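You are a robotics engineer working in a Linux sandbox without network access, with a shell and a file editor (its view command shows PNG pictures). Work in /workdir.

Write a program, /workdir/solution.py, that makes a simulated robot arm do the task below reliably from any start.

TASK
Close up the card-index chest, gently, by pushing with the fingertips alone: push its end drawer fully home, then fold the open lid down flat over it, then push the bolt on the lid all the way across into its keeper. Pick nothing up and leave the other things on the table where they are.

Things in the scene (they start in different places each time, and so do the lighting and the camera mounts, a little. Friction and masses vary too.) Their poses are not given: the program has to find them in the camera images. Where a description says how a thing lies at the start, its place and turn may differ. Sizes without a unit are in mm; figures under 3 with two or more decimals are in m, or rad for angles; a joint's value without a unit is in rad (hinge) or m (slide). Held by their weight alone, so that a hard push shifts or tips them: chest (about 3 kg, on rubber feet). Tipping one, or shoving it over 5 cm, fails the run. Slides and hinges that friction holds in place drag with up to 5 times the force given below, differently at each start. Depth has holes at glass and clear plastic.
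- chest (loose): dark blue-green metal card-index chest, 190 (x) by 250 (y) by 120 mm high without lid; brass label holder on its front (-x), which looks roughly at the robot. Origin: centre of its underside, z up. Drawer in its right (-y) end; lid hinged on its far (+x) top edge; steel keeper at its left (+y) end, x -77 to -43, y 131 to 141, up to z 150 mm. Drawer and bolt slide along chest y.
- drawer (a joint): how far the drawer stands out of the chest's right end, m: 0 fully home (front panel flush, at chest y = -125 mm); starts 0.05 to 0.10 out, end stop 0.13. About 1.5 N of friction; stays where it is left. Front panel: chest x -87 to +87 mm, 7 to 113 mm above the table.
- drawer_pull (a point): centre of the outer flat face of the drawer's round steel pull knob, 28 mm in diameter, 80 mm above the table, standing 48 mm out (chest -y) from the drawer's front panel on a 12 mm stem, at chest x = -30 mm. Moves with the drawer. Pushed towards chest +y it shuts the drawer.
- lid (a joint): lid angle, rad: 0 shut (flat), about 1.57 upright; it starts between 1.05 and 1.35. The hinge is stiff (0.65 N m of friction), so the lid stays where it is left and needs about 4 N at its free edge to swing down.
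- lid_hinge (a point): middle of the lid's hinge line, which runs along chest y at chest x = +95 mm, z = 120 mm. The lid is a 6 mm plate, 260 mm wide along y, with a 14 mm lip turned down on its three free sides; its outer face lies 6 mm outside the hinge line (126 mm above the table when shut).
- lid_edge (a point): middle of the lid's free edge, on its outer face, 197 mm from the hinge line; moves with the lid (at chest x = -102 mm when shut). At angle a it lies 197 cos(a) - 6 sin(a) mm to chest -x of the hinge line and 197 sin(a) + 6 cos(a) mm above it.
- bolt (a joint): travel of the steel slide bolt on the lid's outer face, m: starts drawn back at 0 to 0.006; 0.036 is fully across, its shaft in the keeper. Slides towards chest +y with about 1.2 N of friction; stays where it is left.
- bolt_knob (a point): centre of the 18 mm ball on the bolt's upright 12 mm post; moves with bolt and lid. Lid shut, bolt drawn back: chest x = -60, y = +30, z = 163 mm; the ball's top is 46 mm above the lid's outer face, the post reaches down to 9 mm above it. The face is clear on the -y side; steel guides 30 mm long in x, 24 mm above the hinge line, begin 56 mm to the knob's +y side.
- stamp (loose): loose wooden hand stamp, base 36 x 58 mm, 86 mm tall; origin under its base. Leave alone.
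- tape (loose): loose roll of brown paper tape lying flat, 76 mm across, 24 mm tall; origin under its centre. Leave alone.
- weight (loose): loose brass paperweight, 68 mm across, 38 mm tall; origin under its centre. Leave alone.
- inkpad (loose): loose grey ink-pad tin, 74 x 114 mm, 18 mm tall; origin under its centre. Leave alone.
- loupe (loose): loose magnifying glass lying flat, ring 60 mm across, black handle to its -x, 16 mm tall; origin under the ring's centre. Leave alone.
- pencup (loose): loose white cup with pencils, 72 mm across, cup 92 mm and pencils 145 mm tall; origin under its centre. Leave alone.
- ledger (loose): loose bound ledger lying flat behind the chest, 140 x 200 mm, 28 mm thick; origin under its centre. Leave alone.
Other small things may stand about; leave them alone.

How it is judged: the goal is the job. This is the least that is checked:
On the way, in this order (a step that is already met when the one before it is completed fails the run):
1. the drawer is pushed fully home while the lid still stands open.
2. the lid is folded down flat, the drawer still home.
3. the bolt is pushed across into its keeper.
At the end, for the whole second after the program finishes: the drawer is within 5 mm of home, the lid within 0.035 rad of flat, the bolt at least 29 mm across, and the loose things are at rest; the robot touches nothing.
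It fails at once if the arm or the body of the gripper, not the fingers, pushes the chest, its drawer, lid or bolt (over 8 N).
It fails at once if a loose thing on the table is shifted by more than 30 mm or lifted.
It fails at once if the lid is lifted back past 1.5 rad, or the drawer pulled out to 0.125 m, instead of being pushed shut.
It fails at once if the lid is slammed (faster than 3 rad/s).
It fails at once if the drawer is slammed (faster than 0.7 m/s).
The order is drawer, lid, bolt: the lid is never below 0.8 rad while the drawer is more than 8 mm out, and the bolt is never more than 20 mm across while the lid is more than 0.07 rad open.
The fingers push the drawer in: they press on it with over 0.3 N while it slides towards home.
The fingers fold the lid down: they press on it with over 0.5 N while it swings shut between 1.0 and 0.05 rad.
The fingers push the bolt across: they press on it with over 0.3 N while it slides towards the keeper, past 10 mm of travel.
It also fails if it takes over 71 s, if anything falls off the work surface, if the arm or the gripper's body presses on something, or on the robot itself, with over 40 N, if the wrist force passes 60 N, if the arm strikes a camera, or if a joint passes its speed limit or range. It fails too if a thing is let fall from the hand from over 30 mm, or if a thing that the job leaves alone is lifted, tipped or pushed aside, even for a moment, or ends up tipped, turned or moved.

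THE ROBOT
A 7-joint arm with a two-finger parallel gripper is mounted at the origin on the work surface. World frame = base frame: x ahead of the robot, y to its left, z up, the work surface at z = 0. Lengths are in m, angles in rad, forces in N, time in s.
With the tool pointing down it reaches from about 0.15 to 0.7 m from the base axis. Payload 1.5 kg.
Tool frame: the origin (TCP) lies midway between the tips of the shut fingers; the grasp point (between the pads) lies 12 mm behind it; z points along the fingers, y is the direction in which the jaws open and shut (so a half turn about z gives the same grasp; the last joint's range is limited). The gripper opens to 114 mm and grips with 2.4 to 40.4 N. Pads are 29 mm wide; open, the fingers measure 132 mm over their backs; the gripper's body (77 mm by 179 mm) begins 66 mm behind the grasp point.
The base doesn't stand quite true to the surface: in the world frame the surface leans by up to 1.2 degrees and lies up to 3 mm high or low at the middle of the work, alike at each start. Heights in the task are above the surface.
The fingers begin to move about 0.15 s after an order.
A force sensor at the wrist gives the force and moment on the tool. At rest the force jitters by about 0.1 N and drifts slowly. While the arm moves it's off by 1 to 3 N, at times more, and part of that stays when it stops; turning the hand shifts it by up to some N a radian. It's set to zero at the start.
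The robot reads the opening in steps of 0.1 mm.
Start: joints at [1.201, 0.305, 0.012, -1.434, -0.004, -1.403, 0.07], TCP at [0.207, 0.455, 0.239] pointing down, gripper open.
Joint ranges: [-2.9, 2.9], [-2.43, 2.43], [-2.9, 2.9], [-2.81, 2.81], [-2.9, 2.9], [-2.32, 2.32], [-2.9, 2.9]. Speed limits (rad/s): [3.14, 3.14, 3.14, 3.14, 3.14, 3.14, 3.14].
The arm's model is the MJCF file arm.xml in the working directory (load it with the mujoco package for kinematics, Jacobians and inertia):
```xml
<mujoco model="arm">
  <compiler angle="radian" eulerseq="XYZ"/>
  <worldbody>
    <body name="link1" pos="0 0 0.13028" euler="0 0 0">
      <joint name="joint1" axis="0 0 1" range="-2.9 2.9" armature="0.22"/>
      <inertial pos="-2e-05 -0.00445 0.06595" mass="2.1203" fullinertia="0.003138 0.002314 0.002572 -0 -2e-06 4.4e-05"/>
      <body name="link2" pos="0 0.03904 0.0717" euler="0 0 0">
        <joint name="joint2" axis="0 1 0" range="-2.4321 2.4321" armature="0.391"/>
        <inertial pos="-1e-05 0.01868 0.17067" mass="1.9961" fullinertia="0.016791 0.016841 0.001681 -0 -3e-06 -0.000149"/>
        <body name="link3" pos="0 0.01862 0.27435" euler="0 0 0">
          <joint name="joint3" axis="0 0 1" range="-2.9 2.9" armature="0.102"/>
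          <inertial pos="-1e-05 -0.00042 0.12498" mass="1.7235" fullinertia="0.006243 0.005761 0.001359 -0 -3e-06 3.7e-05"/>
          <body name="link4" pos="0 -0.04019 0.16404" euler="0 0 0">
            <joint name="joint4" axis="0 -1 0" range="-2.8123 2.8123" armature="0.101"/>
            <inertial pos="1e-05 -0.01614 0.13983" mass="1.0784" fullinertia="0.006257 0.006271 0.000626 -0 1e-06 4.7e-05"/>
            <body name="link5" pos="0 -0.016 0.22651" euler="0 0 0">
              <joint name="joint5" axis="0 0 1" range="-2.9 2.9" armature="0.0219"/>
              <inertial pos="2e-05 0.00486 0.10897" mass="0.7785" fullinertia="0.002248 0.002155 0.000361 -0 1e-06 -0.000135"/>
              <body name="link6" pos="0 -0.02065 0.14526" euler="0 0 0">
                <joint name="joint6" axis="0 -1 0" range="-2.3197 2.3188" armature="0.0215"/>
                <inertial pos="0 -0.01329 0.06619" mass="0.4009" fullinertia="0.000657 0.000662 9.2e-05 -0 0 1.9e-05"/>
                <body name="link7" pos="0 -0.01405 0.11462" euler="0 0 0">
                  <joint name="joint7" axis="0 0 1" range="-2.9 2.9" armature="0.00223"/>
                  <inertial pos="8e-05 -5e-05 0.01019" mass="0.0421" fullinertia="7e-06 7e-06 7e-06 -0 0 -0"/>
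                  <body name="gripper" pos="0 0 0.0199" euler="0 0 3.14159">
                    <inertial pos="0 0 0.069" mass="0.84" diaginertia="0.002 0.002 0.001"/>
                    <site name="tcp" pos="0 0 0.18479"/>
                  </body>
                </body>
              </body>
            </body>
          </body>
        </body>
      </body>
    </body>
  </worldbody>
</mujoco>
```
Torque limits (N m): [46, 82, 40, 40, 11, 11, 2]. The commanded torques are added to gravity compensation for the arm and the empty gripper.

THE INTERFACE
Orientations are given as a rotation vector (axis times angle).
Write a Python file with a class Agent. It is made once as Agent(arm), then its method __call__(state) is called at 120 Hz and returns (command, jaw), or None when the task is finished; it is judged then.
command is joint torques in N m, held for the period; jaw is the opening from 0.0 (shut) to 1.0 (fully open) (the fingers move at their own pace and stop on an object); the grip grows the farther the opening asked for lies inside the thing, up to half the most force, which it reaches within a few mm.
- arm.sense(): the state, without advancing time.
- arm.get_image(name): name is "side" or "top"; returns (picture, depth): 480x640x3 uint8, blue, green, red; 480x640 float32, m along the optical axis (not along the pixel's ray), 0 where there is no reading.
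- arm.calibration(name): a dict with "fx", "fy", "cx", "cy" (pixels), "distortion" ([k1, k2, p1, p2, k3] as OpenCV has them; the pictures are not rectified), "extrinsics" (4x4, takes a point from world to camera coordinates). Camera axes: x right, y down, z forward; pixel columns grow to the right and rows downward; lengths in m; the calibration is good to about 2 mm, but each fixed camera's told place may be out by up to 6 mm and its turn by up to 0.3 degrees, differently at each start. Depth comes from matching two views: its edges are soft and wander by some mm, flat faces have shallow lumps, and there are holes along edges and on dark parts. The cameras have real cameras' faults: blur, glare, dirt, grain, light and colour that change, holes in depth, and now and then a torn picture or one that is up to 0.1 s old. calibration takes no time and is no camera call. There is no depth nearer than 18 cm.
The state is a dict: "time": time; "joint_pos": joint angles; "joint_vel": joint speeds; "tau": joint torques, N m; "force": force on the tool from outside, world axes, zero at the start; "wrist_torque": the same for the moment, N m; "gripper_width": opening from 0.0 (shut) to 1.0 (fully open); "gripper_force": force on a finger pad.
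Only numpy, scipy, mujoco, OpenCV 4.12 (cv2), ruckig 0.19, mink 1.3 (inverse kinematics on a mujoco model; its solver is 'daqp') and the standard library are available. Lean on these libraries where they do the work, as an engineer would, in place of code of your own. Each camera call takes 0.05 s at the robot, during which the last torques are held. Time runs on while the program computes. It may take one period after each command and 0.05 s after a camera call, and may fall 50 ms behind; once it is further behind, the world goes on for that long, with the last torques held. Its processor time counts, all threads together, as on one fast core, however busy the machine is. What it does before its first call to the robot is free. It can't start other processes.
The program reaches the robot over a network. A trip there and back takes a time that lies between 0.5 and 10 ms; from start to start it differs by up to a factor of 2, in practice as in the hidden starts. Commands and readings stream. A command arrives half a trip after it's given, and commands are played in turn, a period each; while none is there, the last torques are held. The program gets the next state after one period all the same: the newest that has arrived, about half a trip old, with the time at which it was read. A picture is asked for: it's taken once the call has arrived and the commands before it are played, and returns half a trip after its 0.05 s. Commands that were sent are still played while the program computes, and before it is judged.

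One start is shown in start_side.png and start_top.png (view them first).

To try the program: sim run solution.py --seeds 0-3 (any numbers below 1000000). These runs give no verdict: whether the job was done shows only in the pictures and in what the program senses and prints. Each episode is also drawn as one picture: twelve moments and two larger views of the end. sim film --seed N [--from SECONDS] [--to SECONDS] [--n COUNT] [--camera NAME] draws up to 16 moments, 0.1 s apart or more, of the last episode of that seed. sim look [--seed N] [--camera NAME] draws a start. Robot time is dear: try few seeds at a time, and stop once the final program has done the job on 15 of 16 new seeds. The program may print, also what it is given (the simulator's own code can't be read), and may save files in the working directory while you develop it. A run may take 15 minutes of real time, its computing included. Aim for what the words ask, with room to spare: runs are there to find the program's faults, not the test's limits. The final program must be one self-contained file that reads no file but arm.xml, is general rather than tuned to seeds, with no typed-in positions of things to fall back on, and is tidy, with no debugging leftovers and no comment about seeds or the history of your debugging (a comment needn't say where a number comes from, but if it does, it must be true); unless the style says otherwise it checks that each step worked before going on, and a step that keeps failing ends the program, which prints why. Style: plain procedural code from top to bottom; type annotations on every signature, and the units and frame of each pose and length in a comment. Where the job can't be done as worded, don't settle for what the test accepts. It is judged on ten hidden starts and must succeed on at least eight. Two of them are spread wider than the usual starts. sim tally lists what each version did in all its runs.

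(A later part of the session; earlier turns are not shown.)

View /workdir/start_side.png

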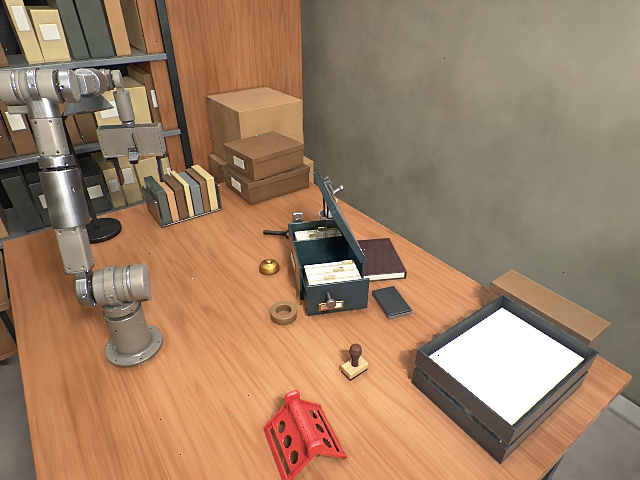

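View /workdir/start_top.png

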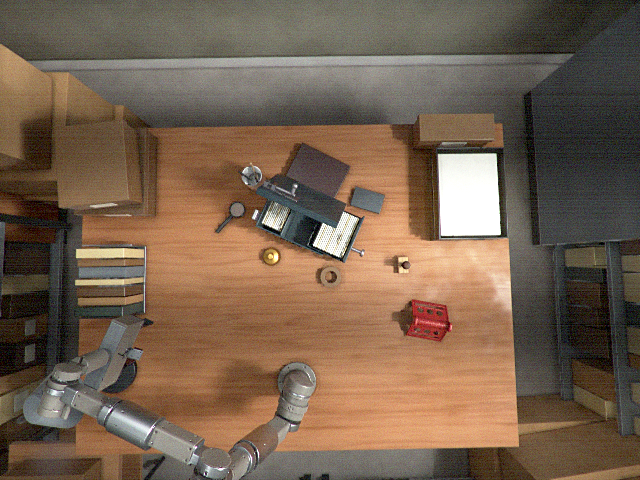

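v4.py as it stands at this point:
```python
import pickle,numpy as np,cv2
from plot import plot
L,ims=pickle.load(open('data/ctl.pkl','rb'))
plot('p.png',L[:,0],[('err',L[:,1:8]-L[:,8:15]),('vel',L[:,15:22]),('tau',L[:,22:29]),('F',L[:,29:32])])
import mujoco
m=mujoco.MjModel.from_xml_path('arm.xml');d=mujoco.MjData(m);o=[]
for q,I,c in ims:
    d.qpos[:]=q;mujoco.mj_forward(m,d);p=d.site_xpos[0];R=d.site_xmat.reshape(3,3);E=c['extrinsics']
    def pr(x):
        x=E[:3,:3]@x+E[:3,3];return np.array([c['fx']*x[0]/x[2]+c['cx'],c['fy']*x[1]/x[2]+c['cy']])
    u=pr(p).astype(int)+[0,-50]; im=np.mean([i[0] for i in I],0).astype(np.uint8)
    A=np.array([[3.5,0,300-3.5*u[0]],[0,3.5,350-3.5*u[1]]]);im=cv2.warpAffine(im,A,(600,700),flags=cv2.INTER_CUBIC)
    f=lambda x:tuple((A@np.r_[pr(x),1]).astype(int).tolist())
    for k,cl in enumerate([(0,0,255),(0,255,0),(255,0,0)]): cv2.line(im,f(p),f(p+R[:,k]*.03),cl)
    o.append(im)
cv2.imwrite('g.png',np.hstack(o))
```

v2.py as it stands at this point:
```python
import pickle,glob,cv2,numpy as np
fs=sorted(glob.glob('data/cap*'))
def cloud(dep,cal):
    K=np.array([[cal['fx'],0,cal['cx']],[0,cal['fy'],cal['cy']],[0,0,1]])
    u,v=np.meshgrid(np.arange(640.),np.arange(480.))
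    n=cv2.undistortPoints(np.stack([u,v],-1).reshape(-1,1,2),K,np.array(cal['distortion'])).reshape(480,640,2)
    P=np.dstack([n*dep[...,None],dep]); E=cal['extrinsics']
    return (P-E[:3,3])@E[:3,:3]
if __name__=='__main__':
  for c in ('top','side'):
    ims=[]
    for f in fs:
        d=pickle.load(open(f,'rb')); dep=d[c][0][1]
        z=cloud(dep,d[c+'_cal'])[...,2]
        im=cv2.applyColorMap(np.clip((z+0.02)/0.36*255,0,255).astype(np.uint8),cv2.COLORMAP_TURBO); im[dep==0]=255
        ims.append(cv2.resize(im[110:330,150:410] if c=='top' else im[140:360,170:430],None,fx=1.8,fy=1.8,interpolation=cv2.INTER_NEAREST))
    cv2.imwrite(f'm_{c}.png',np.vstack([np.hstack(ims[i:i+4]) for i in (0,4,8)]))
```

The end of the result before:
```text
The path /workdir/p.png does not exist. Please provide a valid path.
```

```bash
cd /workdir; rm g.png; sed -i "s/M@(500\*e)/M@(220*e)/; s/a+36\*ev/a+20*ev/; s/s.I+=P\*DT\*5/s.I+=P*DT*3/; s/^        s.q=q1/        s.q=q1; pickle.dump((np.array(s.log),s.ims),open('data\/ctl.pkl','wb'))/" ctl.py; sim run ctl.py --seeds 0; python v4.py
```

View /workdir/g.png

View /workdir/p.png

```text
seed 0: ran (18.21 s)
  peaks (forces smoothed over 0.04 s; joint_speed as a share of its limit): {'wrist_N': 2.33, 'joint_speed': 0.34}
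  printed:
    [ 1.20325374e+00  3.09154333e-01  1.47488792e-02 -1.43856109e+00
      5.34457452e-04 -1.39995819e+00  6.93897020e-02]
    [[ 0.41  0.91 -0.01]
     [ 0.91 -0.41 -0.  ]
     [-0.01 -0.   -1.  ]]
seed 0 drawn, picture: /workdir/pics/film_15_0.png
1 run
```

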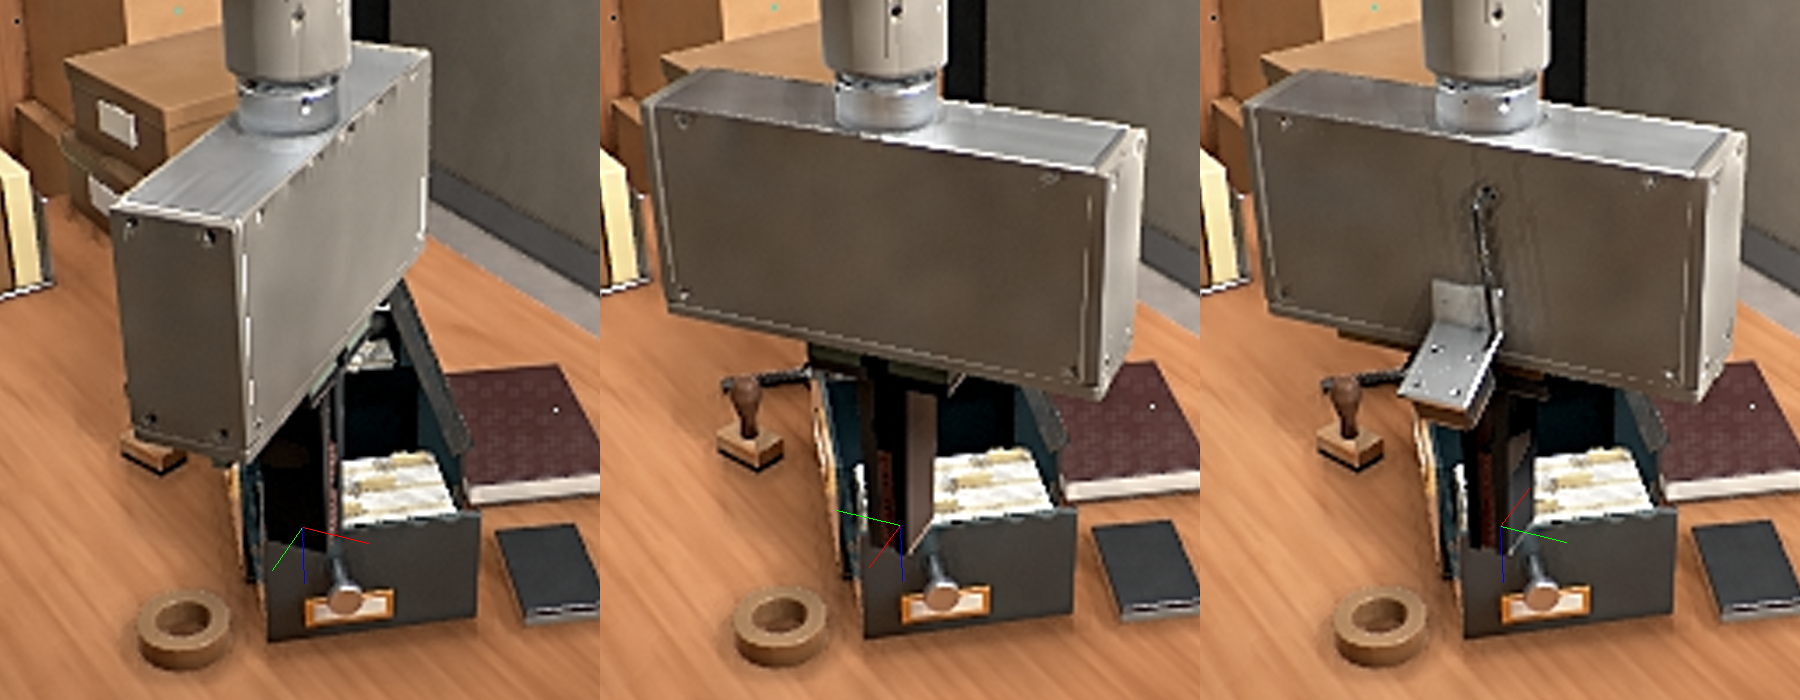

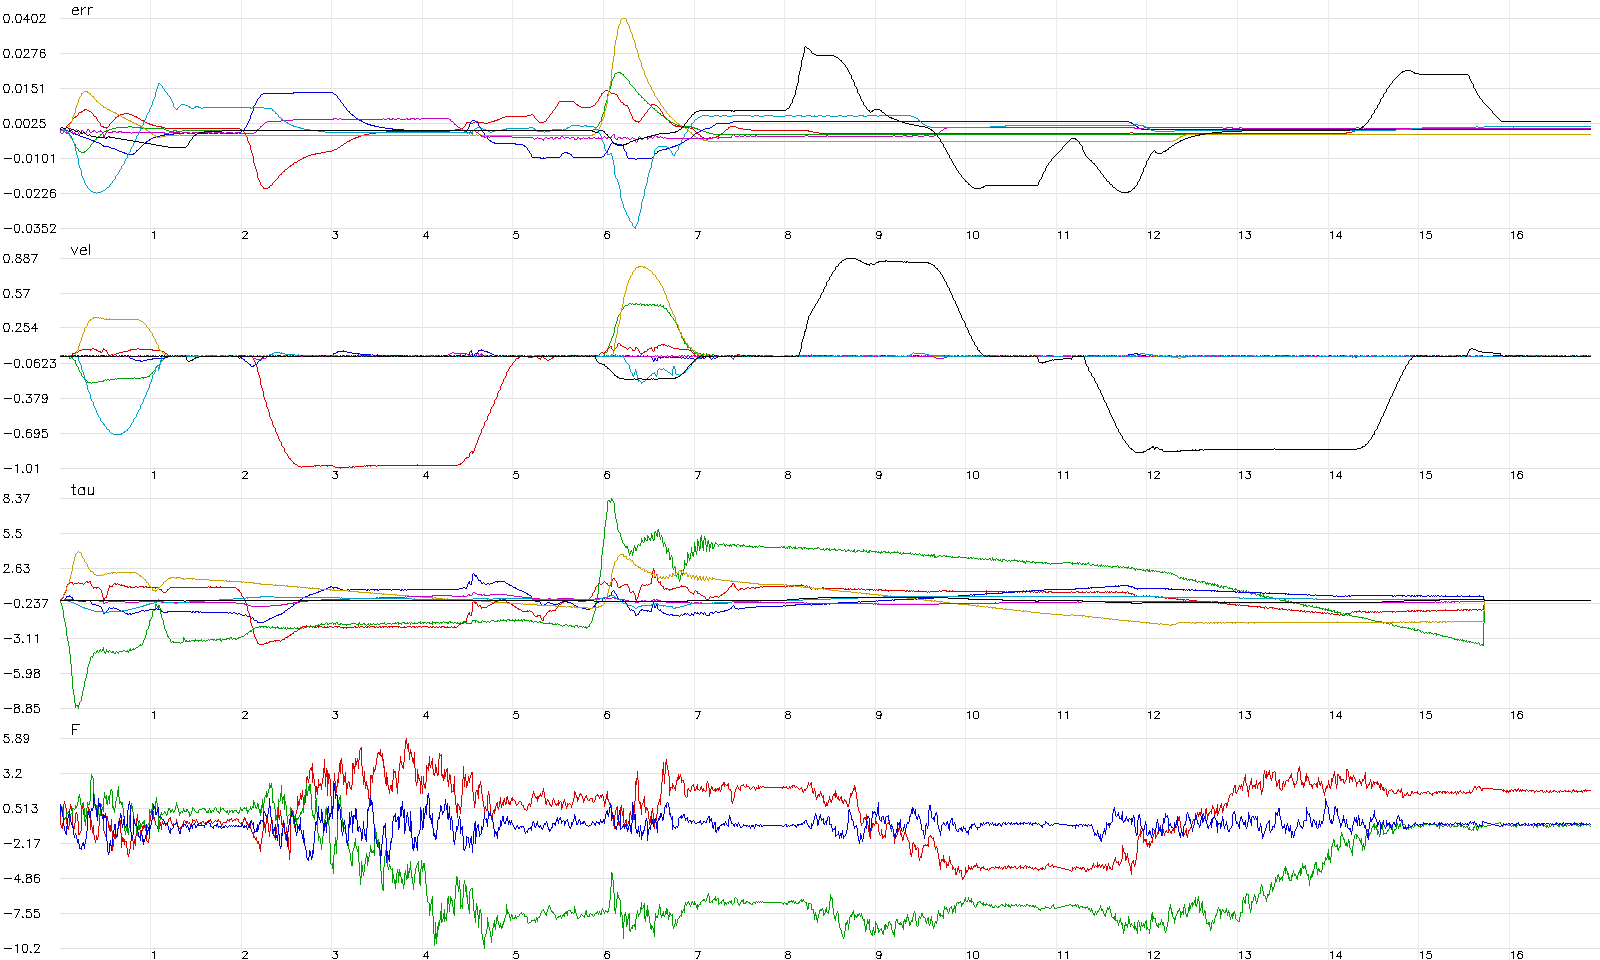

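```bash
cd /workdir; cat > v5.py <<'E'
from v2 import *
import mujoco
L,ims=pickle.load(open('data/ctl.pkl','rb'))
m=mujoco.MjModel.from_xml_path('arm.xml');d=mujoco.MjData(m)
im=np.full((600,1200,3),255,np.uint8)
for (q,I,c),cl in zip(ims,[(0,0,255),(0,160,0),(255,0,0)]):
    d.qpos[:]=q;mujoco.mj_forward(m,d);p=d.site_xpos[0];R=d.site_xmat.reshape(3,3)
    dep=np.median([i[1] for i in I],0);P=(cloud(dep,c)[dep>0]-p)@R;P=P[(abs(P[:,:2]).max(1)<.12)&(P[:,2]<.03)&(P[:,2]>-.22)]
    for x in P:
        im[int(500+x[2]*2000),int(300+x[0]*2000)]=cl; im[int(500+x[2]*2000),int(900+x[1]*2000)]=cl
for k in range(-10,11,2):
    for o in (300,900): im[::6,o+k*20]=0
for k in range(0,22,2): im[500-k*20,::6]=0
cv2.imwrite('g.png',im)
v=L[:,32:39];tau=L[:,22:29];acc=np.gradient(v,axis=0)*120
for j in range(7):
    k=(abs(L[:,15+j])>.04)&(abs(acc[:,j])<.5)&(abs(v[:,j])>.02)
    if k.sum()>3: print(j,k.sum(),np.percentile(tau[k,j]*np.sign(v[k,j]),[10,50,90]).round(2),np.median(abs(v[k,j])))
print(np.unique(np.diff(L[:,0]).round(4),return_counts=True))
E
python v5.py
cat > per.py <<'E'
import numpy as np, cv2
from scipy.optimize import least_squares
from scipy.spatial.transform import Rotation
def rays(cal):
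    K=np.array([[cal['fx'],0,cal['cx']],[0,cal['fy'],cal['cy']],[0,0,1]])
    uv=np.stack(np.meshgrid(np.arange(640.),np.arange(480.)),-1)
    n=cv2.undistortPoints(uv.reshape(-1,1,2),K,np.array(cal['distortion'])).reshape(480,640,2)
    return np.dstack([n,np.ones((480,640))])
def cloud(deps,cal):
    D=np.array(deps); med=np.median(D,0); ok=(D>0)&(abs(D-med)<.012)
    dep=(D*ok).sum(0)/np.maximum(ok.sum(0),1)
    E=cal['extrinsics']; P=(rays(cal)[dep>0]*dep[dep>0,None]-E[:3,3])@E[:3,:3]
    return P[(P[:,0]>.1)&(P[:,0]<.85)&(abs(P[:,1])<.6)&(P[:,2]>-.04)&(P[:,2]<.4)]
def plane(P):
    P=P[abs(P[:,2])<.03][::5]; A=np.c_[P[:,:2],np.ones(len(P))]; m=np.ones(len(P),bool)
    for t in (.012,.008,.006,.006):
        w=np.linalg.lstsq(A[m],P[m,2],rcond=None)[0]; m=abs(P[:,2]-A@w)<t
    return w
def tableframe(w):
    n=np.array([-w[0],-w[1],1]); R=Rotation.align_vectors([n],[[0,0,1]])[0].as_matrix()
    return R,np.array([0,0,w[2]])
def box(P,lo,hi):
    lo,hi=np.array(lo)/1e3,np.array(hi)/1e3
    q=abs(P-(lo+hi)/2)-(hi-lo)/2
    return np.linalg.norm(np.maximum(q,0),axis=1)+np.minimum(q.max(1),0)
def tochest(P,x):
    c,s=np.cos(x[2]),np.sin(x[2]); return (P-[x[0],x[1],0])@np.array([[c,-s,0],[s,c,0],[0,0,1]])
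def tolid(C,a):
    c,s=np.cos(a),np.sin(a); return (C-[.095,0,.12])@np.array([[-c,0,s],[0,1,0],[s,0,c]])
def dist(P,x):
    C=tochest(P,x); D=C+[0,x[3],0]; L=tolid(C,x[4])
    return np.min([abs(box(C,(-95,-125,-50),(95,125,120))),abs(box(D,(-87,-125,7),(87,-20,113))),
      abs(box(L,(0,-130,0),(197,130,6))),abs(box(L,(194,-130,-14),(197,130,6))),abs(box(C,(-77,131,100),(-43,141,150)))],0)
def search(P):
    g=.01; H=np.zeros((75,120),np.float32)
    np.maximum.at(H,(((P[:,0]-.1)/g).astype(int).clip(0,74),((P[:,1]+.6)/g).astype(int).clip(0,119)),P[:,2])
    H=cv2.copyMakeBorder(H,20,20,20,20,cv2.BORDER_CONSTANT,value=0)
    G=np.stack(np.meshgrid(np.arange(-20,21),np.arange(-20,21),[0],indexing='ij'),-1).reshape(-1,3)*g
    best=(9e9,)
    for yaw in np.arange(-1.2,1.21,.1):
        C=tochest(G,(0,0,yaw))
        for a in (1.1,1.3):
            T=np.where((abs(C[:,0])<.1)&(C[:,1]>-.2)&(C[:,1]<.13),.1,0)
            r=(.1-C[:,0])/np.cos(a); T=np.where((r>0)&(r<.28)&(abs(C[:,1])<.135),.13+np.minimum(r,.19)*np.sin(a),T)
            S=cv2.matchTemplate(H,T.reshape(41,41).astype(np.float32),cv2.TM_SQDIFF)
            i,j=np.unravel_index(S.argmin(),S.shape)
            if S[i,j]<best[0]: best=(S[i,j],.1+(i+.5)*g,-.6+(j+.5)*g,yaw,.075,a)
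    return best
def fit(P,x):
    for sc in (.01,.004):
        Q=P[(P[:,2]>.035)]; Q=Q[dist(Q,x)<sc*4]; Q=Q[::max(1,len(Q)//2000)]
        x=least_squares(lambda x:dist(Q,x),x,loss='cauchy',f_scale=sc,x_scale=[1,1,8,1,8],max_nfev=15).x
    return x
if __name__=='__main__':
    import pickle,glob,time
    np.set_printoptions(precision=4,suppress=True,linewidth=150)
    im=np.full((1100,1700,3),255,np.uint8)
    for f in sorted(glob.glob('data/cap*')):
        d=pickle.load(open(f,'rb')); Ps=[]
        for c in ('top','side'):
            P=cloud([i[1] for i in d[c]],d[c+'_cal']); R,o=tableframe(plane(P)); Ps.append((P-o)@R)
        t=time.time(); b=search(Ps[0]); t1=time.time(); x=fit(np.vstack(Ps),np.array(b[1:])); t2=time.time()
        xs=[fit(P,x) for P in Ps]
        print(np.array(b),x,(xs[0]-xs[1])*1e3,'%.2f %.2f'%(t1-t,t2-t1))
        for k,(P,x) in enumerate(zip(Ps,xs)):
            C=tochest(P,x); C=C[(abs(C[:,0])<.13)&(C[:,1]<.17)&(C[:,1]>-.3)&(C[:,2]>.015)]
            L=tolid(C[C[:,2]>.16],x[4]); D=C+[0,x[3],0]; D=D[(C[:,1]<-.135)&(C[:,2]<.15)]; B=C[C[:,2]<.155]
            cl=[(0,0,255),(255,0,0)][k]
            def dr(u,v,ou,ov): im[(ov-v*2000).astype(int).clip(0,1099),(ou+u*2000).astype(int).clip(0,1699)]=cl
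            dr(L[:,0],L[:,2],0,150); dr(L[:,1],L[:,0],300,650); dr(D[:,1],D[:,2],1000,300)
            b=B[abs(B[:,0])<.07]; dr(b[:,1],b[:,2],1300,680); b=B[abs(B[:,1])<.11]; dr(b[:,0],b[:,2],300,1050); b=B[B[:,2]>.09]; dr(b[:,1],b[:,0]*.8,1300,900)
    im[::20,::20]=0; im[1::20,::20]=0
    cv2.imwrite('p.png',im)
E
python per.py
```

View /workdir/g.png

View /workdir/p.png

```text
0 412 [0.93 2.15 2.23] 0.9993881848436993
1 138 [3.72 4.27 5.35] 0.20518429490749715
3 81 [2.03 2.24 2.41] 0.3247359018159976
5 93 [0.38 0.5  0.94] 0.12200421766023327
6 494 [0.1  0.23 0.24] 1.0
(array([0.0083, 0.0084, 0.1833]), array([1306,  655,    3]))
[ 3.4401  0.535   0.025  -0.4     0.075   1.3   ] [ 0.539   0.0081 -0.4623  0.0778  1.2108] [ 11.5866   1.5022  -6.7934 -18.108   40.5488] 0.05 0.29
[3.5823 0.415  0.185  0.7    0.075  1.3   ] [0.4296 0.1693 0.6598 0.0814 1.2286] [  6.5487  12.32   -71.765  -22.3714   0.1906] 0.04 0.33
[3.893 0.525 0.095 0.    0.075 1.1  ] [0.4984 0.0879 0.0601 0.0722 1.1277] [  8.1877  -6.5343 -57.401  -25.1346  29.2045] 0.03 0.30
[3.529 0.575 0.025 0.3   0.075 1.3  ] [0.5858 0.0162 0.2843 0.0507 1.2249] [ 14.4744  -9.4389 -56.5403 -14.5964 -52.3467] 0.03 0.32
[3.173 0.505 0.105 0.    0.075 1.3  ] [0.5065 0.0913 0.0244 0.0788 1.2417] [  9.76   -13.4456 -47.5909 -18.6482  -2.4705] 0.03 0.24
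[3.9072 0.625  0.115  0.     0.075  1.1   ] [0.6144 0.1057 0.0955 0.0647 1.0897] [  4.6833 -15.9392 -29.7584 -23.224   25.9481] 0.03 0.29
[ 3.589  0.515  0.115 -0.2    0.075  1.3  ] [ 0.527   0.1074 -0.2536  0.0608  1.202 ] [  2.757   -8.4309 -20.585  -19.6742  47.9021] 0.04 0.26
[8.2226 0.415  0.265  0.6    0.075  1.1   ] [0.3985 0.2475 0.6127 0.0591 1.096 ] [  6.9814   6.5234 -34.7084 -16.7144  37.4063] 0.03 0.26
[ 3.7776  0.545  -0.015   0.2     0.075   1.1   ] [ 0.5102 -0.0261  0.226   0.0796  1.1504] [ 22.0425 -14.0569 -34.9765 -18.5359  21.1568] 0.04 0.29
[3.8096 0.515  0.235  0.     0.075  1.1   ] [0.4902 0.2235 0.0167 0.0726 1.1226] [ 10.5502  -7.926  -17.8219  -8.241   10.1744] 0.03 0.29
[ 3.1144  0.525  -0.025  -0.3     0.075   1.1   ] [ 0.5092 -0.0278 -0.332   0.0514  1.0856] [  5.7493 -11.6668 -27.9707 -12.7316  11.0165] 0.03 0.32
[3.236 0.495 0.145 0.    0.075 1.1  ] [0.4926 0.1402 0.078  0.0652 1.0828] [  1.605  -13.2361 -27.7331 -30.147   15.3132] 0.03 0.30
```

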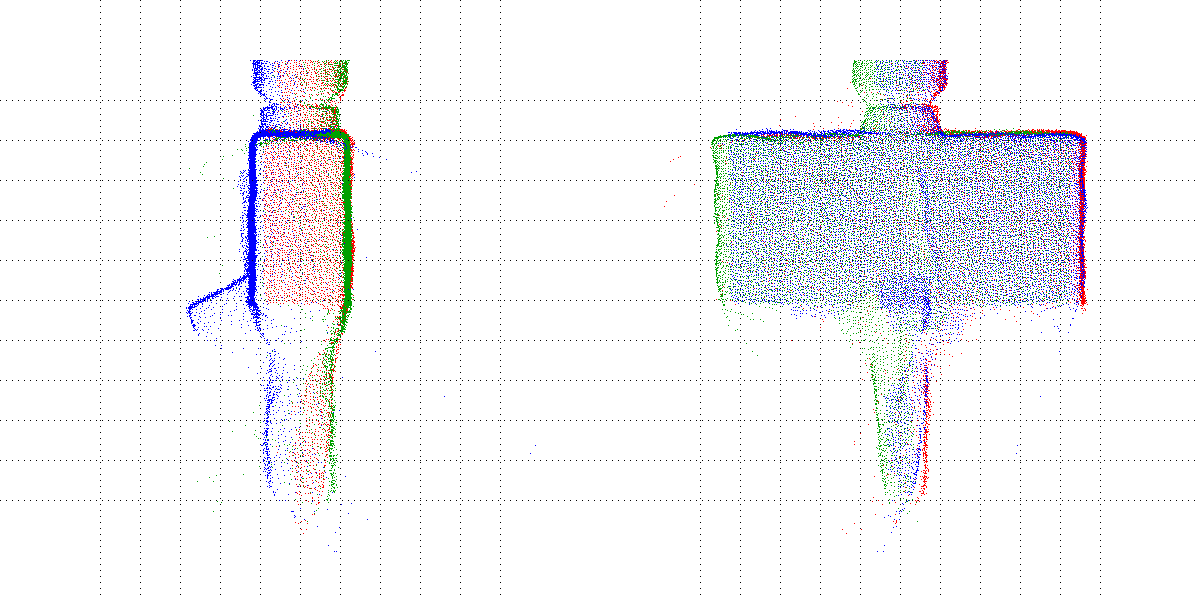

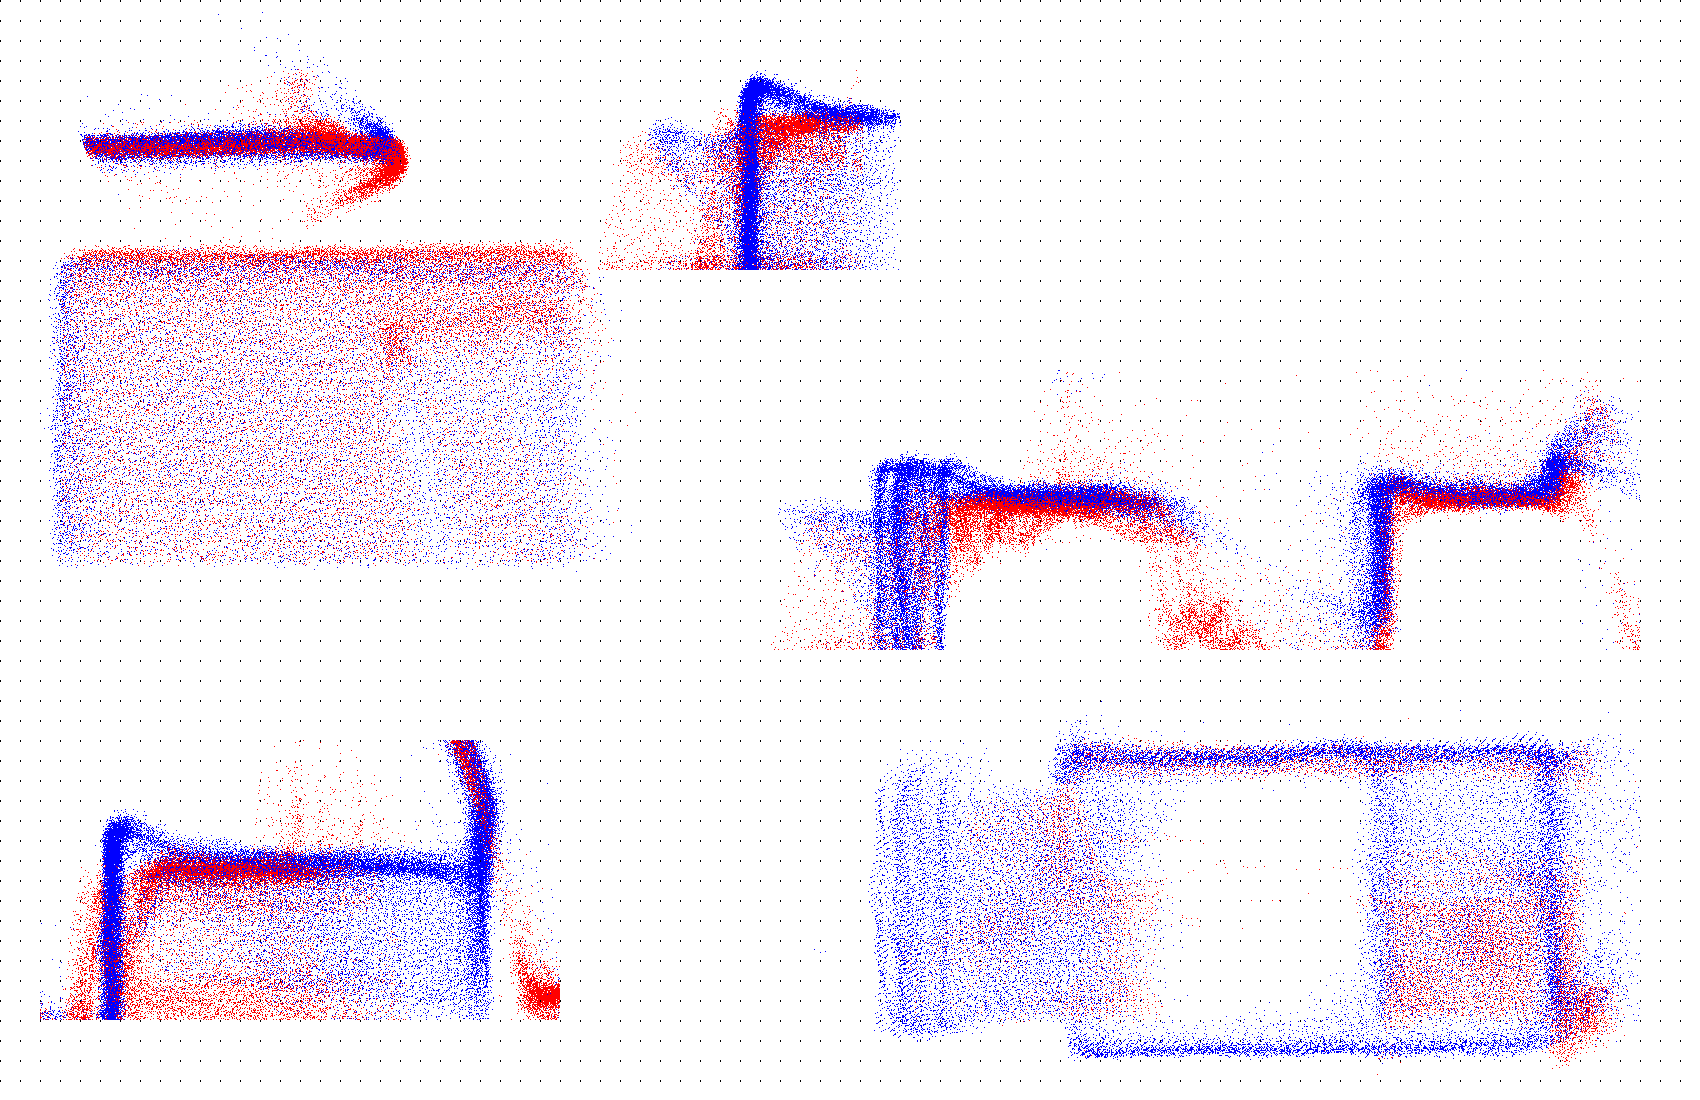

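```bash
cd /workdir; cat > per2.py <<'E'
from per import *
import sys
BLUR=1.5
BODY=np.array([[-95,-125,0,-92,125,120],[92,-125,0,95,125,120],[-95,122,0,95,125,120],[-95,-125,0,95,125,8],[-92,42,0,92,45,112],[-85,45,0,85,122,92],[-77,131,100,-43,141,150]])/1e3
DRAWER=np.array([[-87,-125,7,87,-121,113],[-80,-121,7,80,-10,90],[-36,-165,74,-24,-125,86],[-42,-173,68,-18,-165,92]])/1e3
LID=np.array([[0,-130,0,197,130,6],[194,-130,-14,197,130,6],[0,-130,-14,197,-127,6],[0,127,-14,197,130,6],[140,86,6,170,128,24]])/1e3
BOLT=np.array([[147,22,6,163,38,52],[149,22,6,161,120,18]])/1e3
def cast(o,d,boxes,depth):
    inv=(1/d).astype(np.float32)
    for b in (boxes-np.r_[o,o]).astype(np.float32):
        a,c=inv*b[:3,None],inv*b[3:,None]
        near,far=np.minimum(a,c).max(0),np.maximum(a,c).min(0)
        np.minimum(depth,near,out=depth,where=near<far)
def render(v,x):
    c,s=np.cos(x[2]),np.sin(x[2]); R=np.array([[c,s,0],[-s,c,0],[0,0,1]],np.float32)
    o=R@(v['o']-[x[0],x[1],0]); d=R@v['d']; depth=np.minimum(-o[2]/d[2],3).astype(np.float32)
    cast(o,d,np.vstack([BODY,DRAWER-np.tile([0,x[3],0],2)]),depth)
    c,s=np.cos(x[4]),np.sin(x[4]); R=np.array([[-c,0,s],[0,1,0],[s,0,c]],np.float32)
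    cast(R@(o-[.095,0,.12]),R@d,np.vstack([LID,BOLT+np.tile([0,x[5],0],2)]),depth)
    return cv2.GaussianBlur(depth.reshape(v['z'].shape),(0,0),BLUR)
def view(deps,cal,x):
    D=np.array(deps); med=np.median(D,0); ok=(D>0)&(abs(D-med)<.012)
    dep=(D*ok).sum(0)/np.maximum(ok.sum(0),1)
    R,o=tableframe(plane(cloud(deps,cal))); E=cal['extrinsics']
    org=(-E[:3,:3].T@E[:3,3]-o)@R; d=rays(cal)@E[:3,:3]@R
    P=tochest((org+d*dep[...,None]).reshape(-1,3),x).reshape(480,640,3)
    m=(abs(P[...,0])<.12)&(P[...,1]>-.28)&(P[...,1]<.16)&(P[...,2]<.35)&(dep>0)
    i,j=np.nonzero(m); sl=np.s_[i.min()-8:i.max()+8,j.min()-8:j.max()+8]
    return dict(o=org,d=d[sl].reshape(-1,3).T.astype(np.float32).copy(),z=dep[sl])
def refine(vs,x):
    x=np.r_[x,0,0]; step=np.array([.002,.002,.015,.002,.015,.002,.002,.002]); x0=x.copy()
    prior=np.array([1,1,1,1,1,.003,.004,.004])
    def ren(x): return [render(v,x[:6]+s*np.r_[x[6:],0,0,0,0]) for v,s in zip(vs,(1,-1))]
    z=np.concatenate([v['z'].ravel() for v in vs]); flat=lambda L:np.concatenate([a.ravel() for a in L])
    for sc in (6,4,3,2,1.5,1.5,1.5,1.5):
        I=ren(x); r=z-flat(I); sg=np.hypot(.003,.7*flat([np.hypot(*np.gradient(a)) for a in I]))
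        J=np.array([(flat(ren(x+e))-flat(ren(x-e)))/2 for e in np.diag(step)]).T/step
        w=(z>0)/sg**2/(1+(r/sg/sc)**2)**2/20
        A=J.T@(J*w[:,None])+np.diag(prior**-2.); dx=np.linalg.solve(A,J.T@(w*r)+(x0-x)/prior**2); x=x+dx
    k=(z>0)&(abs(J[:,:5]).max(1)>1e-3)
    return x,ren(x),np.mean(1/(1+(r/sg)[k]**2)),dx
if __name__=='__main__':
    import pickle,glob,time
    BLUR=float(sys.argv[1])
    np.set_printoptions(precision=4,suppress=True,linewidth=150); out=[];S=[]
    for f in sorted(glob.glob('data/cap*')):
        d=pickle.load(open(f,'rb'))
        P=cloud([i[1] for i in d['top']],d['top_cal']); R,o=tableframe(plane(P)); x=np.r_[search((P-o)@R)[1:],.003]
        vs=[view([i[1] for i in d[c]],d[c+'_cal'],x) for c in ('top','side')]
        t=time.time(); x,I,sc,dx=refine(vs,x); print(x,'%.3f %.2f'%(sc,time.time()-t),abs(dx[:5]).max().round(4)); S.append(sc)
        for v,a in zip(vs,I):
            im=cv2.applyColorMap(np.clip(128+(v['z']-a)*5000,0,255).astype(np.uint8),cv2.COLORMAP_JET); im[v['z']==0]=255
            out.append(cv2.resize(im,(310,310),interpolation=cv2.INTER_NEAREST))
    print(np.mean(S)); cv2.imwrite('p.png',np.vstack([np.hstack(out[i:i+6]) for i in range(0,24,6)]))
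E
export OMP_NUM_THREADS=1 OPENBLAS_NUM_THREADS=1; python per2.py 1.0 | tail -1;python per2.py 2.0 | tail -1; python per2.py 2.6 | tail -1; python per2.py 1.5
```

View /workdir/p.png

```text
0.45366145324828383
0.4802209952081846
0.4456873192046573
[ 0.5388  0.0164 -0.4123  0.0755  1.2074  0.003   0.0067  0.007 ] 0.530 0.68 0.0008
[ 0.423   0.1808  0.6495  0.0756  1.238   0.0049 -0.0014  0.0056] 0.485 0.90 0.0005
[0.5042 0.0902 0.0388 0.0703 1.1067 0.0043 0.0036 0.0043] 0.402 0.70 0.0055
[ 0.5836  0.0211  0.2751  0.0579  1.2486  0.0043 -0.0015 -0.0019] 0.505 0.82 0.0002
[0.507  0.0994 0.02   0.0857 1.2403 0.003  0.0003 0.0009] 0.526 0.72 0.0009
[ 0.6136  0.1067  0.0765  0.0638  1.1015  0.0026 -0.0015  0.0014] 0.508 0.67 0.001
[ 0.5266  0.1116 -0.2552  0.0656  1.2036  0.005  -0.0002 -0.0001] 0.522 0.78 0.0012
[0.3997 0.2517 0.6105 0.0621 1.0746 0.003  0.0024 0.0037] 0.491 0.79 0.0006
[ 0.5216 -0.0201  0.207   0.0821  1.081   0.0015  0.0057  0.0013] 0.369 0.80 0.0075
[0.4935 0.2281 0.0151 0.0752 1.1057 0.0048 0.0031 0.0015] 0.446 0.62 0.0015
[ 0.5114 -0.0244 -0.2989  0.0532  1.0746  0.0045  0.0002  0.0024] 0.464 0.79 0.0033
[ 0.4902  0.1424  0.0587  0.0683  1.0959  0.0031 -0.0038 -0.0017] 0.518 0.64 0.001
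0.48062624547374383
```

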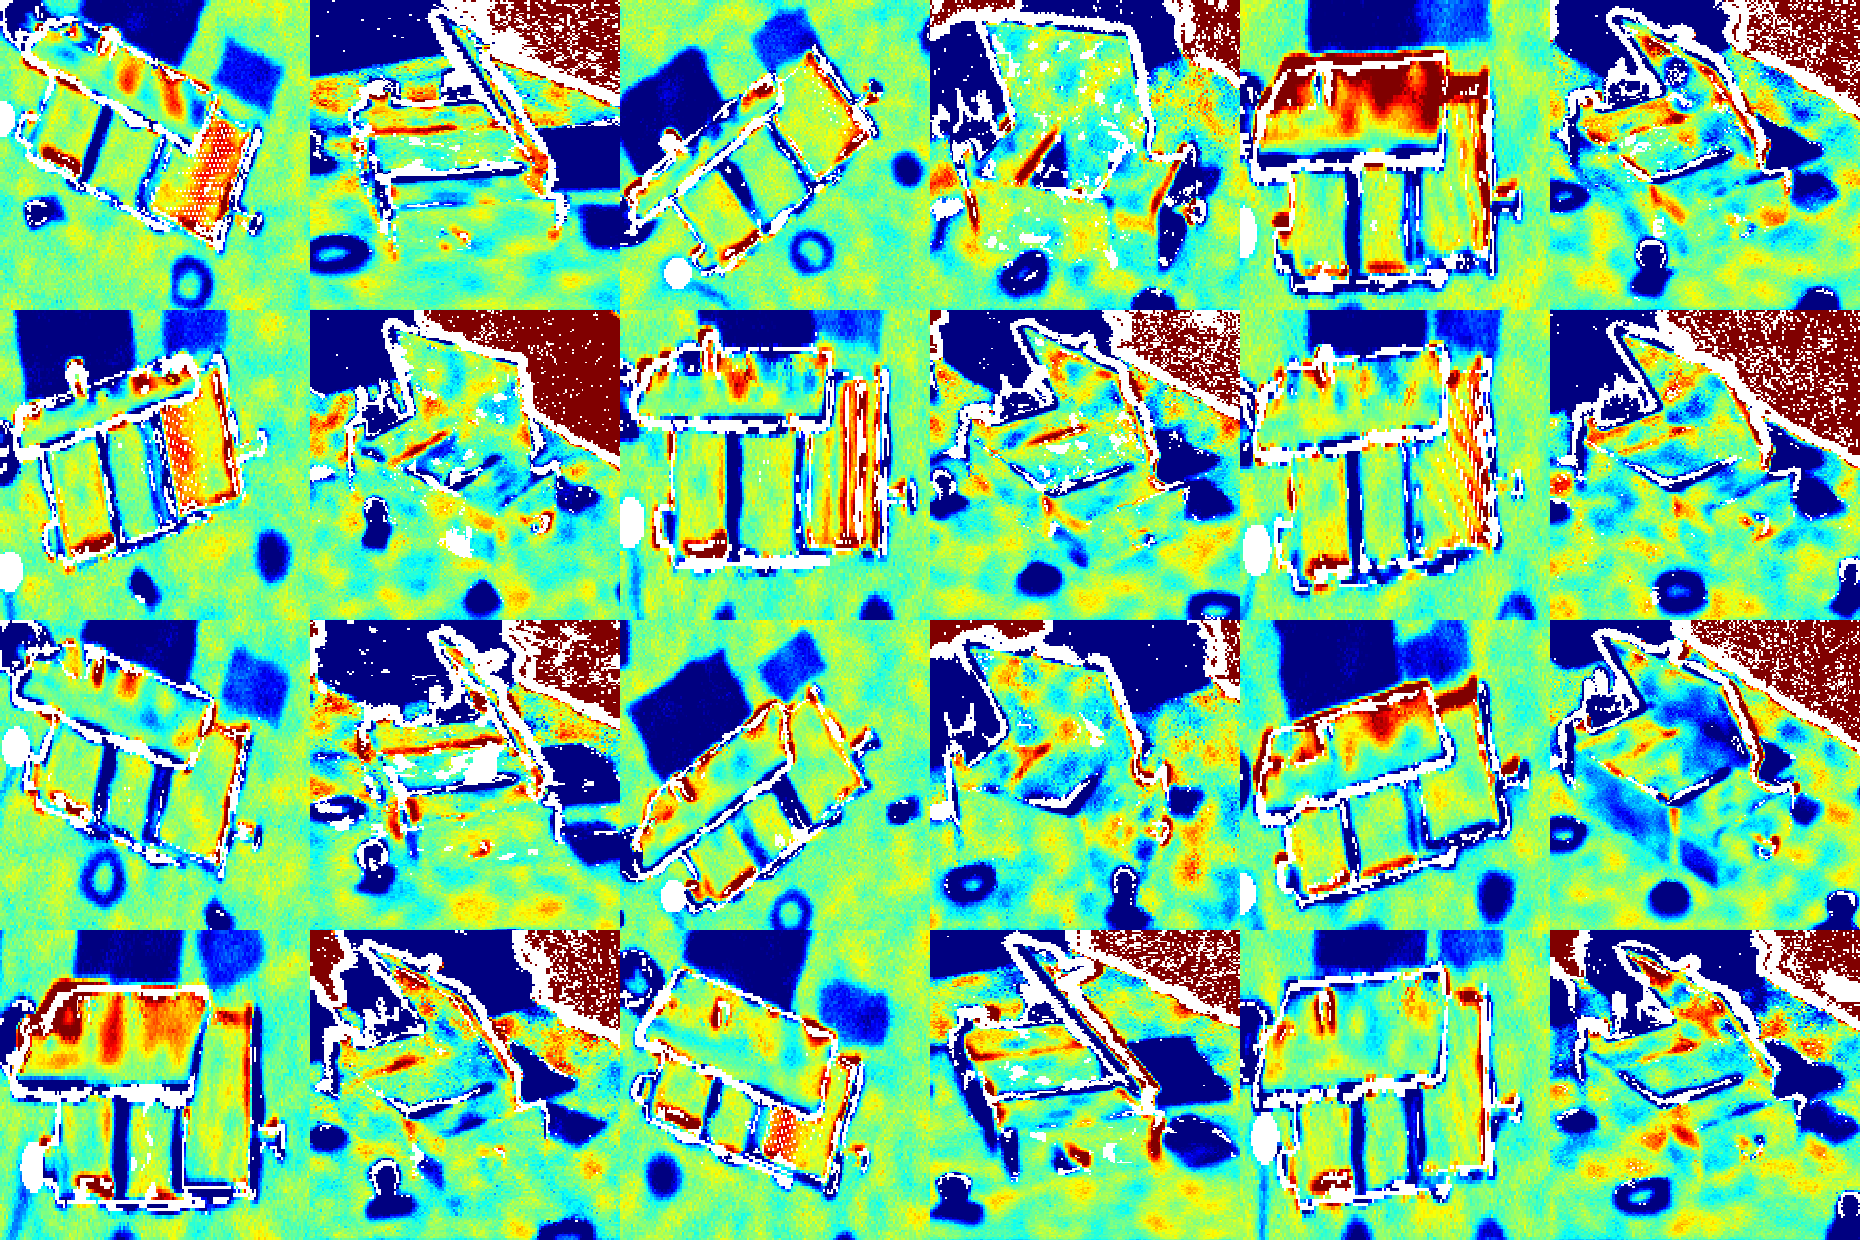

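```bash
cd /workdir; export OMP_NUM_THREADS=1 OPENBLAS_NUM_THREADS=1
sed -i 's/for sc in (6,4,3,2,1.5,1.5,1.5,1.5):/for sc in (10,10,6,6,4,3,2,2,2,2):/; s/(1+(r\/sg\/sc)\*\*2)\*\*2\/20/(1+(r\/sg\/sc)**2)\/20/; s/x=x+dx$/x=x+1.5*dx/; s/(boxes-np.r_\[o,o\])/(boxes+FAT[0]*np.array([-1,-1,-1,1,1,1])-np.r_[o,o])/; s/^BLUR=1.5/BLUR=1.7; FAT=np.zeros(1)/' per2.py
cat > shape.py <<'E'
import per2,pickle,glob
from per2 import *
np.set_printoptions(precision=4,suppress=True,linewidth=150)
V=[];X=[]
for f in sorted(glob.glob('data/cap*')):
    d=pickle.load(open(f,'rb'))
    P=cloud([i[1] for i in d['top']],d['top_cal']); R,o=tableframe(plane(P)); x=np.r_[search((P-o)@R)[1:],.003]
    V.append([view([i[1] for i in d[c]],d[c+'_cal'],x) for c in ('top','side')]); X.append(x)
def cost():
    return sum(np.log1p(((v['z']-render(v,x[:6]+s*np.r_[x[6:],0,0,0,0]))[v['z']>0]/.008)**2).sum() for vs,x in zip(V,X) for v,s in zip(vs,(1,-1)))
pars=[(BODY,[(4,1),(4,4),(5,1)],[1,1,1]),(BODY,[(4,5)],[1]),(BODY,[(5,0),(5,3)],[-1,1]),(BODY,[(5,5)],[1]),(BODY,[(5,1)],[1]),(BODY,[(5,4)],[1]),(BODY,[(3,5)],[1]),(BODY,[(0,3),(1,0),(2,1)],[1,-1,-1]),
(DRAWER,[(1,4)],[1]),(DRAWER,[(1,5)],[1]),(DRAWER,[(1,0),(1,3)],[-1,1]),(DRAWER,[(1,1)],[1]),(DRAWER,[(0,4)],[1]),(FAT,[0],[.25]),(LID,[(4,5)],[1]),(BOLT,[(1,5)],[1])]
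for it in range(3):
    res=[refine(vs,np.r_[x[:5],.003]) for vs,x in zip(V,X)]; X=[r[0] for r in res]
    for r in res: print(r[0],round(r[2],3),abs(r[3][:5]).max().round(4))
    if it==2: break
    c=cost()
    for A,idx,sg in pars:
        for h in (.004,-.004,.002,-.002):
            while True:
                for i,s in zip(idx,sg): A[i]+=s*h
                c2=cost()
                if c2<c: c=c2
                else:
                    for i,s in zip(idx,sg): A[i]-=s*h
                    break
    print(c,BODY*1e3,DRAWER*1e3,FAT,LID[4],BOLT,sep='\n')
    for b in (1.3,1.7,2.1): per2.BLUR=b; print(b,cost())
    per2.BLUR=1.7
E
python shape.py
```

```text
[ 0.539   0.0158 -0.4123  0.075   1.2036  0.0031  0.0068  0.0068] 0.521 0.0004
[ 0.425   0.1782  0.6517  0.0839  1.2371  0.0056 -0.0031  0.0082] 0.499 0.0003
[0.4989 0.0911 0.0493 0.0709 1.1255 0.0054 0.0009 0.004 ] 0.511 0.0001
[ 0.5843  0.0194  0.2764  0.0548  1.2464  0.0045 -0.0016 -0.0012] 0.496 0.0001
[ 0.5074  0.0981  0.0187  0.0868  1.2361  0.004   0.0005 -0.0014] 0.523 0.0003
[ 0.6133  0.1054  0.0806  0.0623  1.1037  0.002  -0.0014  0.0014] 0.503 0.0001
[ 0.5267  0.1113 -0.2572  0.0642  1.2017  0.0058 -0.      0.0007] 0.517 0.0004
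[0.3981 0.2515 0.6093 0.0622 1.0794 0.0046 0.0014 0.0037] 0.509 0.0001
[ 0.5155 -0.0213  0.1982  0.0854  1.1087  0.0024  0.0064 -0.0011] 0.543 0.0001
[ 0.4907  0.2261  0.0205  0.0768  1.113   0.0048  0.0013 -0.0018] 0.528 0.0
[ 0.5074 -0.0233 -0.305   0.0532  1.0771  0.0045  0.0037  0.0013] 0.529 0.0002
[ 0.4902  0.1419  0.0622  0.0677  1.0978  0.0028 -0.0042 -0.0015] 0.508 0.0
605827.403591305
[[ -95. -125.    0.  -90.  125.  120.]
 [  90. -125.    0.   95.  125.  120.]
 [ -95.  120.    0.   95.  125.  120.]
 [ -95. -125.    0.   95.  125.    8.]
 [ -92.   36.    0.   92.   39.  106.]
 [ -75.   43.    0.   75.  118.   92.]
 [ -77.  131.  100.  -43.  141.  150.]]
[[ -87. -125.    7.   87. -119.  113.]
 [ -80. -115.    7.   80.    0.   90.]
 [ -36. -165.   74.  -24. -125.   86.]
 [ -42. -173.   68.  -18. -165.   92.]]
[0.]
[0.14  0.086 0.006 0.17  0.128 0.026]
[[0.147 0.022 0.006 0.163 0.038 0.052]
 [0.149 0.022 0.006 0.161 0.12  0.018]]
1.3 605934.8780470218
1.7 605827.403591305
2.1 617072.294292435
[ 0.5403  0.0184 -0.4124  0.0812  1.2024  0.0031  0.0056  0.0041] 0.556 0.0002
[ 0.4242  0.1796  0.6511  0.0869  1.2357  0.0053 -0.0027  0.0076] 0.541 0.0
[0.4985 0.0939 0.0519 0.0765 1.1285 0.0056 0.0006 0.0014] 0.546 0.0002
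[ 0.584   0.0216  0.276   0.0587  1.2443  0.0039 -0.0014 -0.0023] 0.529 0.0002
[ 0.5075  0.1004  0.0181  0.0913  1.2356  0.0037  0.0004 -0.0033] 0.55 0.0008
[ 0.6131  0.1085  0.0809  0.0691  1.1044  0.002  -0.0014 -0.0019] 0.535 0.0002
[ 0.5276  0.1141 -0.257   0.0699  1.2027  0.0058 -0.001  -0.0015] 0.554 0.0001
[0.397  0.2533 0.61   0.0652 1.0792 0.003  0.0015 0.0034] 0.541 0.0003
[ 0.5151 -0.0193  0.1997  0.0891  1.1098  0.0015  0.0063 -0.0028] 0.573 0.0001
[ 0.491   0.2297  0.0186  0.0816  1.112   0.0033  0.0013 -0.0029] 0.565 0.0
[ 0.5086 -0.0201 -0.307   0.0588  1.0762  0.0031  0.0031 -0.0005] 0.567 0.0002
[ 0.4902  0.145   0.0636  0.0727  1.0975  0.0023 -0.0042 -0.0032] 0.539 0.0001
594942.4650866449
[[ -95. -125.    0.  -90.  125.  120.]
 [  90. -125.    0.   95.  125.  120.]
 [ -95.  120.    0.   95.  125.  120.]
 [ -95. -125.    0.   95.  125.    8.]
 [ -92.   34.    0.   92.   37.  106.]
 [ -75.   41.    0.   75.  114.   92.]
 [ -77.  131.  100.  -43.  141.  150.]]
[[ -87. -125.    7.   87. -119.  113.]
 [ -80. -111.    7.   80.    2.   90.]
 [ -36. -165.   74.  -24. -125.   86.]
 [ -42. -173.   68.  -18. -165.   92.]]
[0.0005]
[0.14  0.086 0.006 0.17  0.128 0.024]
[[0.147 0.022 0.006 0.163 0.038 0.052]
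 [0.149 0.022 0.006 0.161 0.12  0.018]]
1.3 595897.6103653875
1.7 594942.4650866449
2.1 607184.5155676489
[ 0.5411  0.0197 -0.4133  0.0836  1.2008  0.0033  0.005   0.0031] 0.572 0.0002
[ 0.4241  0.1803  0.651   0.0878  1.2358  0.0051 -0.0027  0.0071] 0.547 0.0001
[0.4986 0.0952 0.0521 0.0782 1.1282 0.0047 0.0003 0.0005] 0.556 0.0001
[ 0.584   0.0229  0.276   0.0597  1.2443  0.0043 -0.0016 -0.0027] 0.536 0.0
[ 0.5073  0.1021  0.0177  0.0929  1.2384  0.0036 -0.0002 -0.0038] 0.555 0.0034
[ 0.6132  0.1102  0.0818  0.0712  1.1053  0.0014 -0.0017 -0.0028] 0.543 0.0001
[ 0.5283  0.1155 -0.2581  0.0716  1.2018  0.0055 -0.0015 -0.002 ] 0.559 0.0001
[0.3963 0.2547 0.6091 0.0669 1.0792 0.0028 0.0013 0.003 ] 0.549 0.0002
[ 0.5149 -0.0183  0.2008  0.0905  1.1104  0.0014  0.0061 -0.0035] 0.583 0.0001
[ 0.4914  0.2314  0.0175  0.0829  1.1092  0.0019  0.0011 -0.0033] 0.563 0.0001
[ 0.5092 -0.0186 -0.308   0.0611  1.075   0.0031  0.0025 -0.0015] 0.568 0.0001
[ 0.4903  0.1466  0.0645  0.0742  1.0971  0.0029 -0.0045 -0.0037] 0.546 0.0001
```

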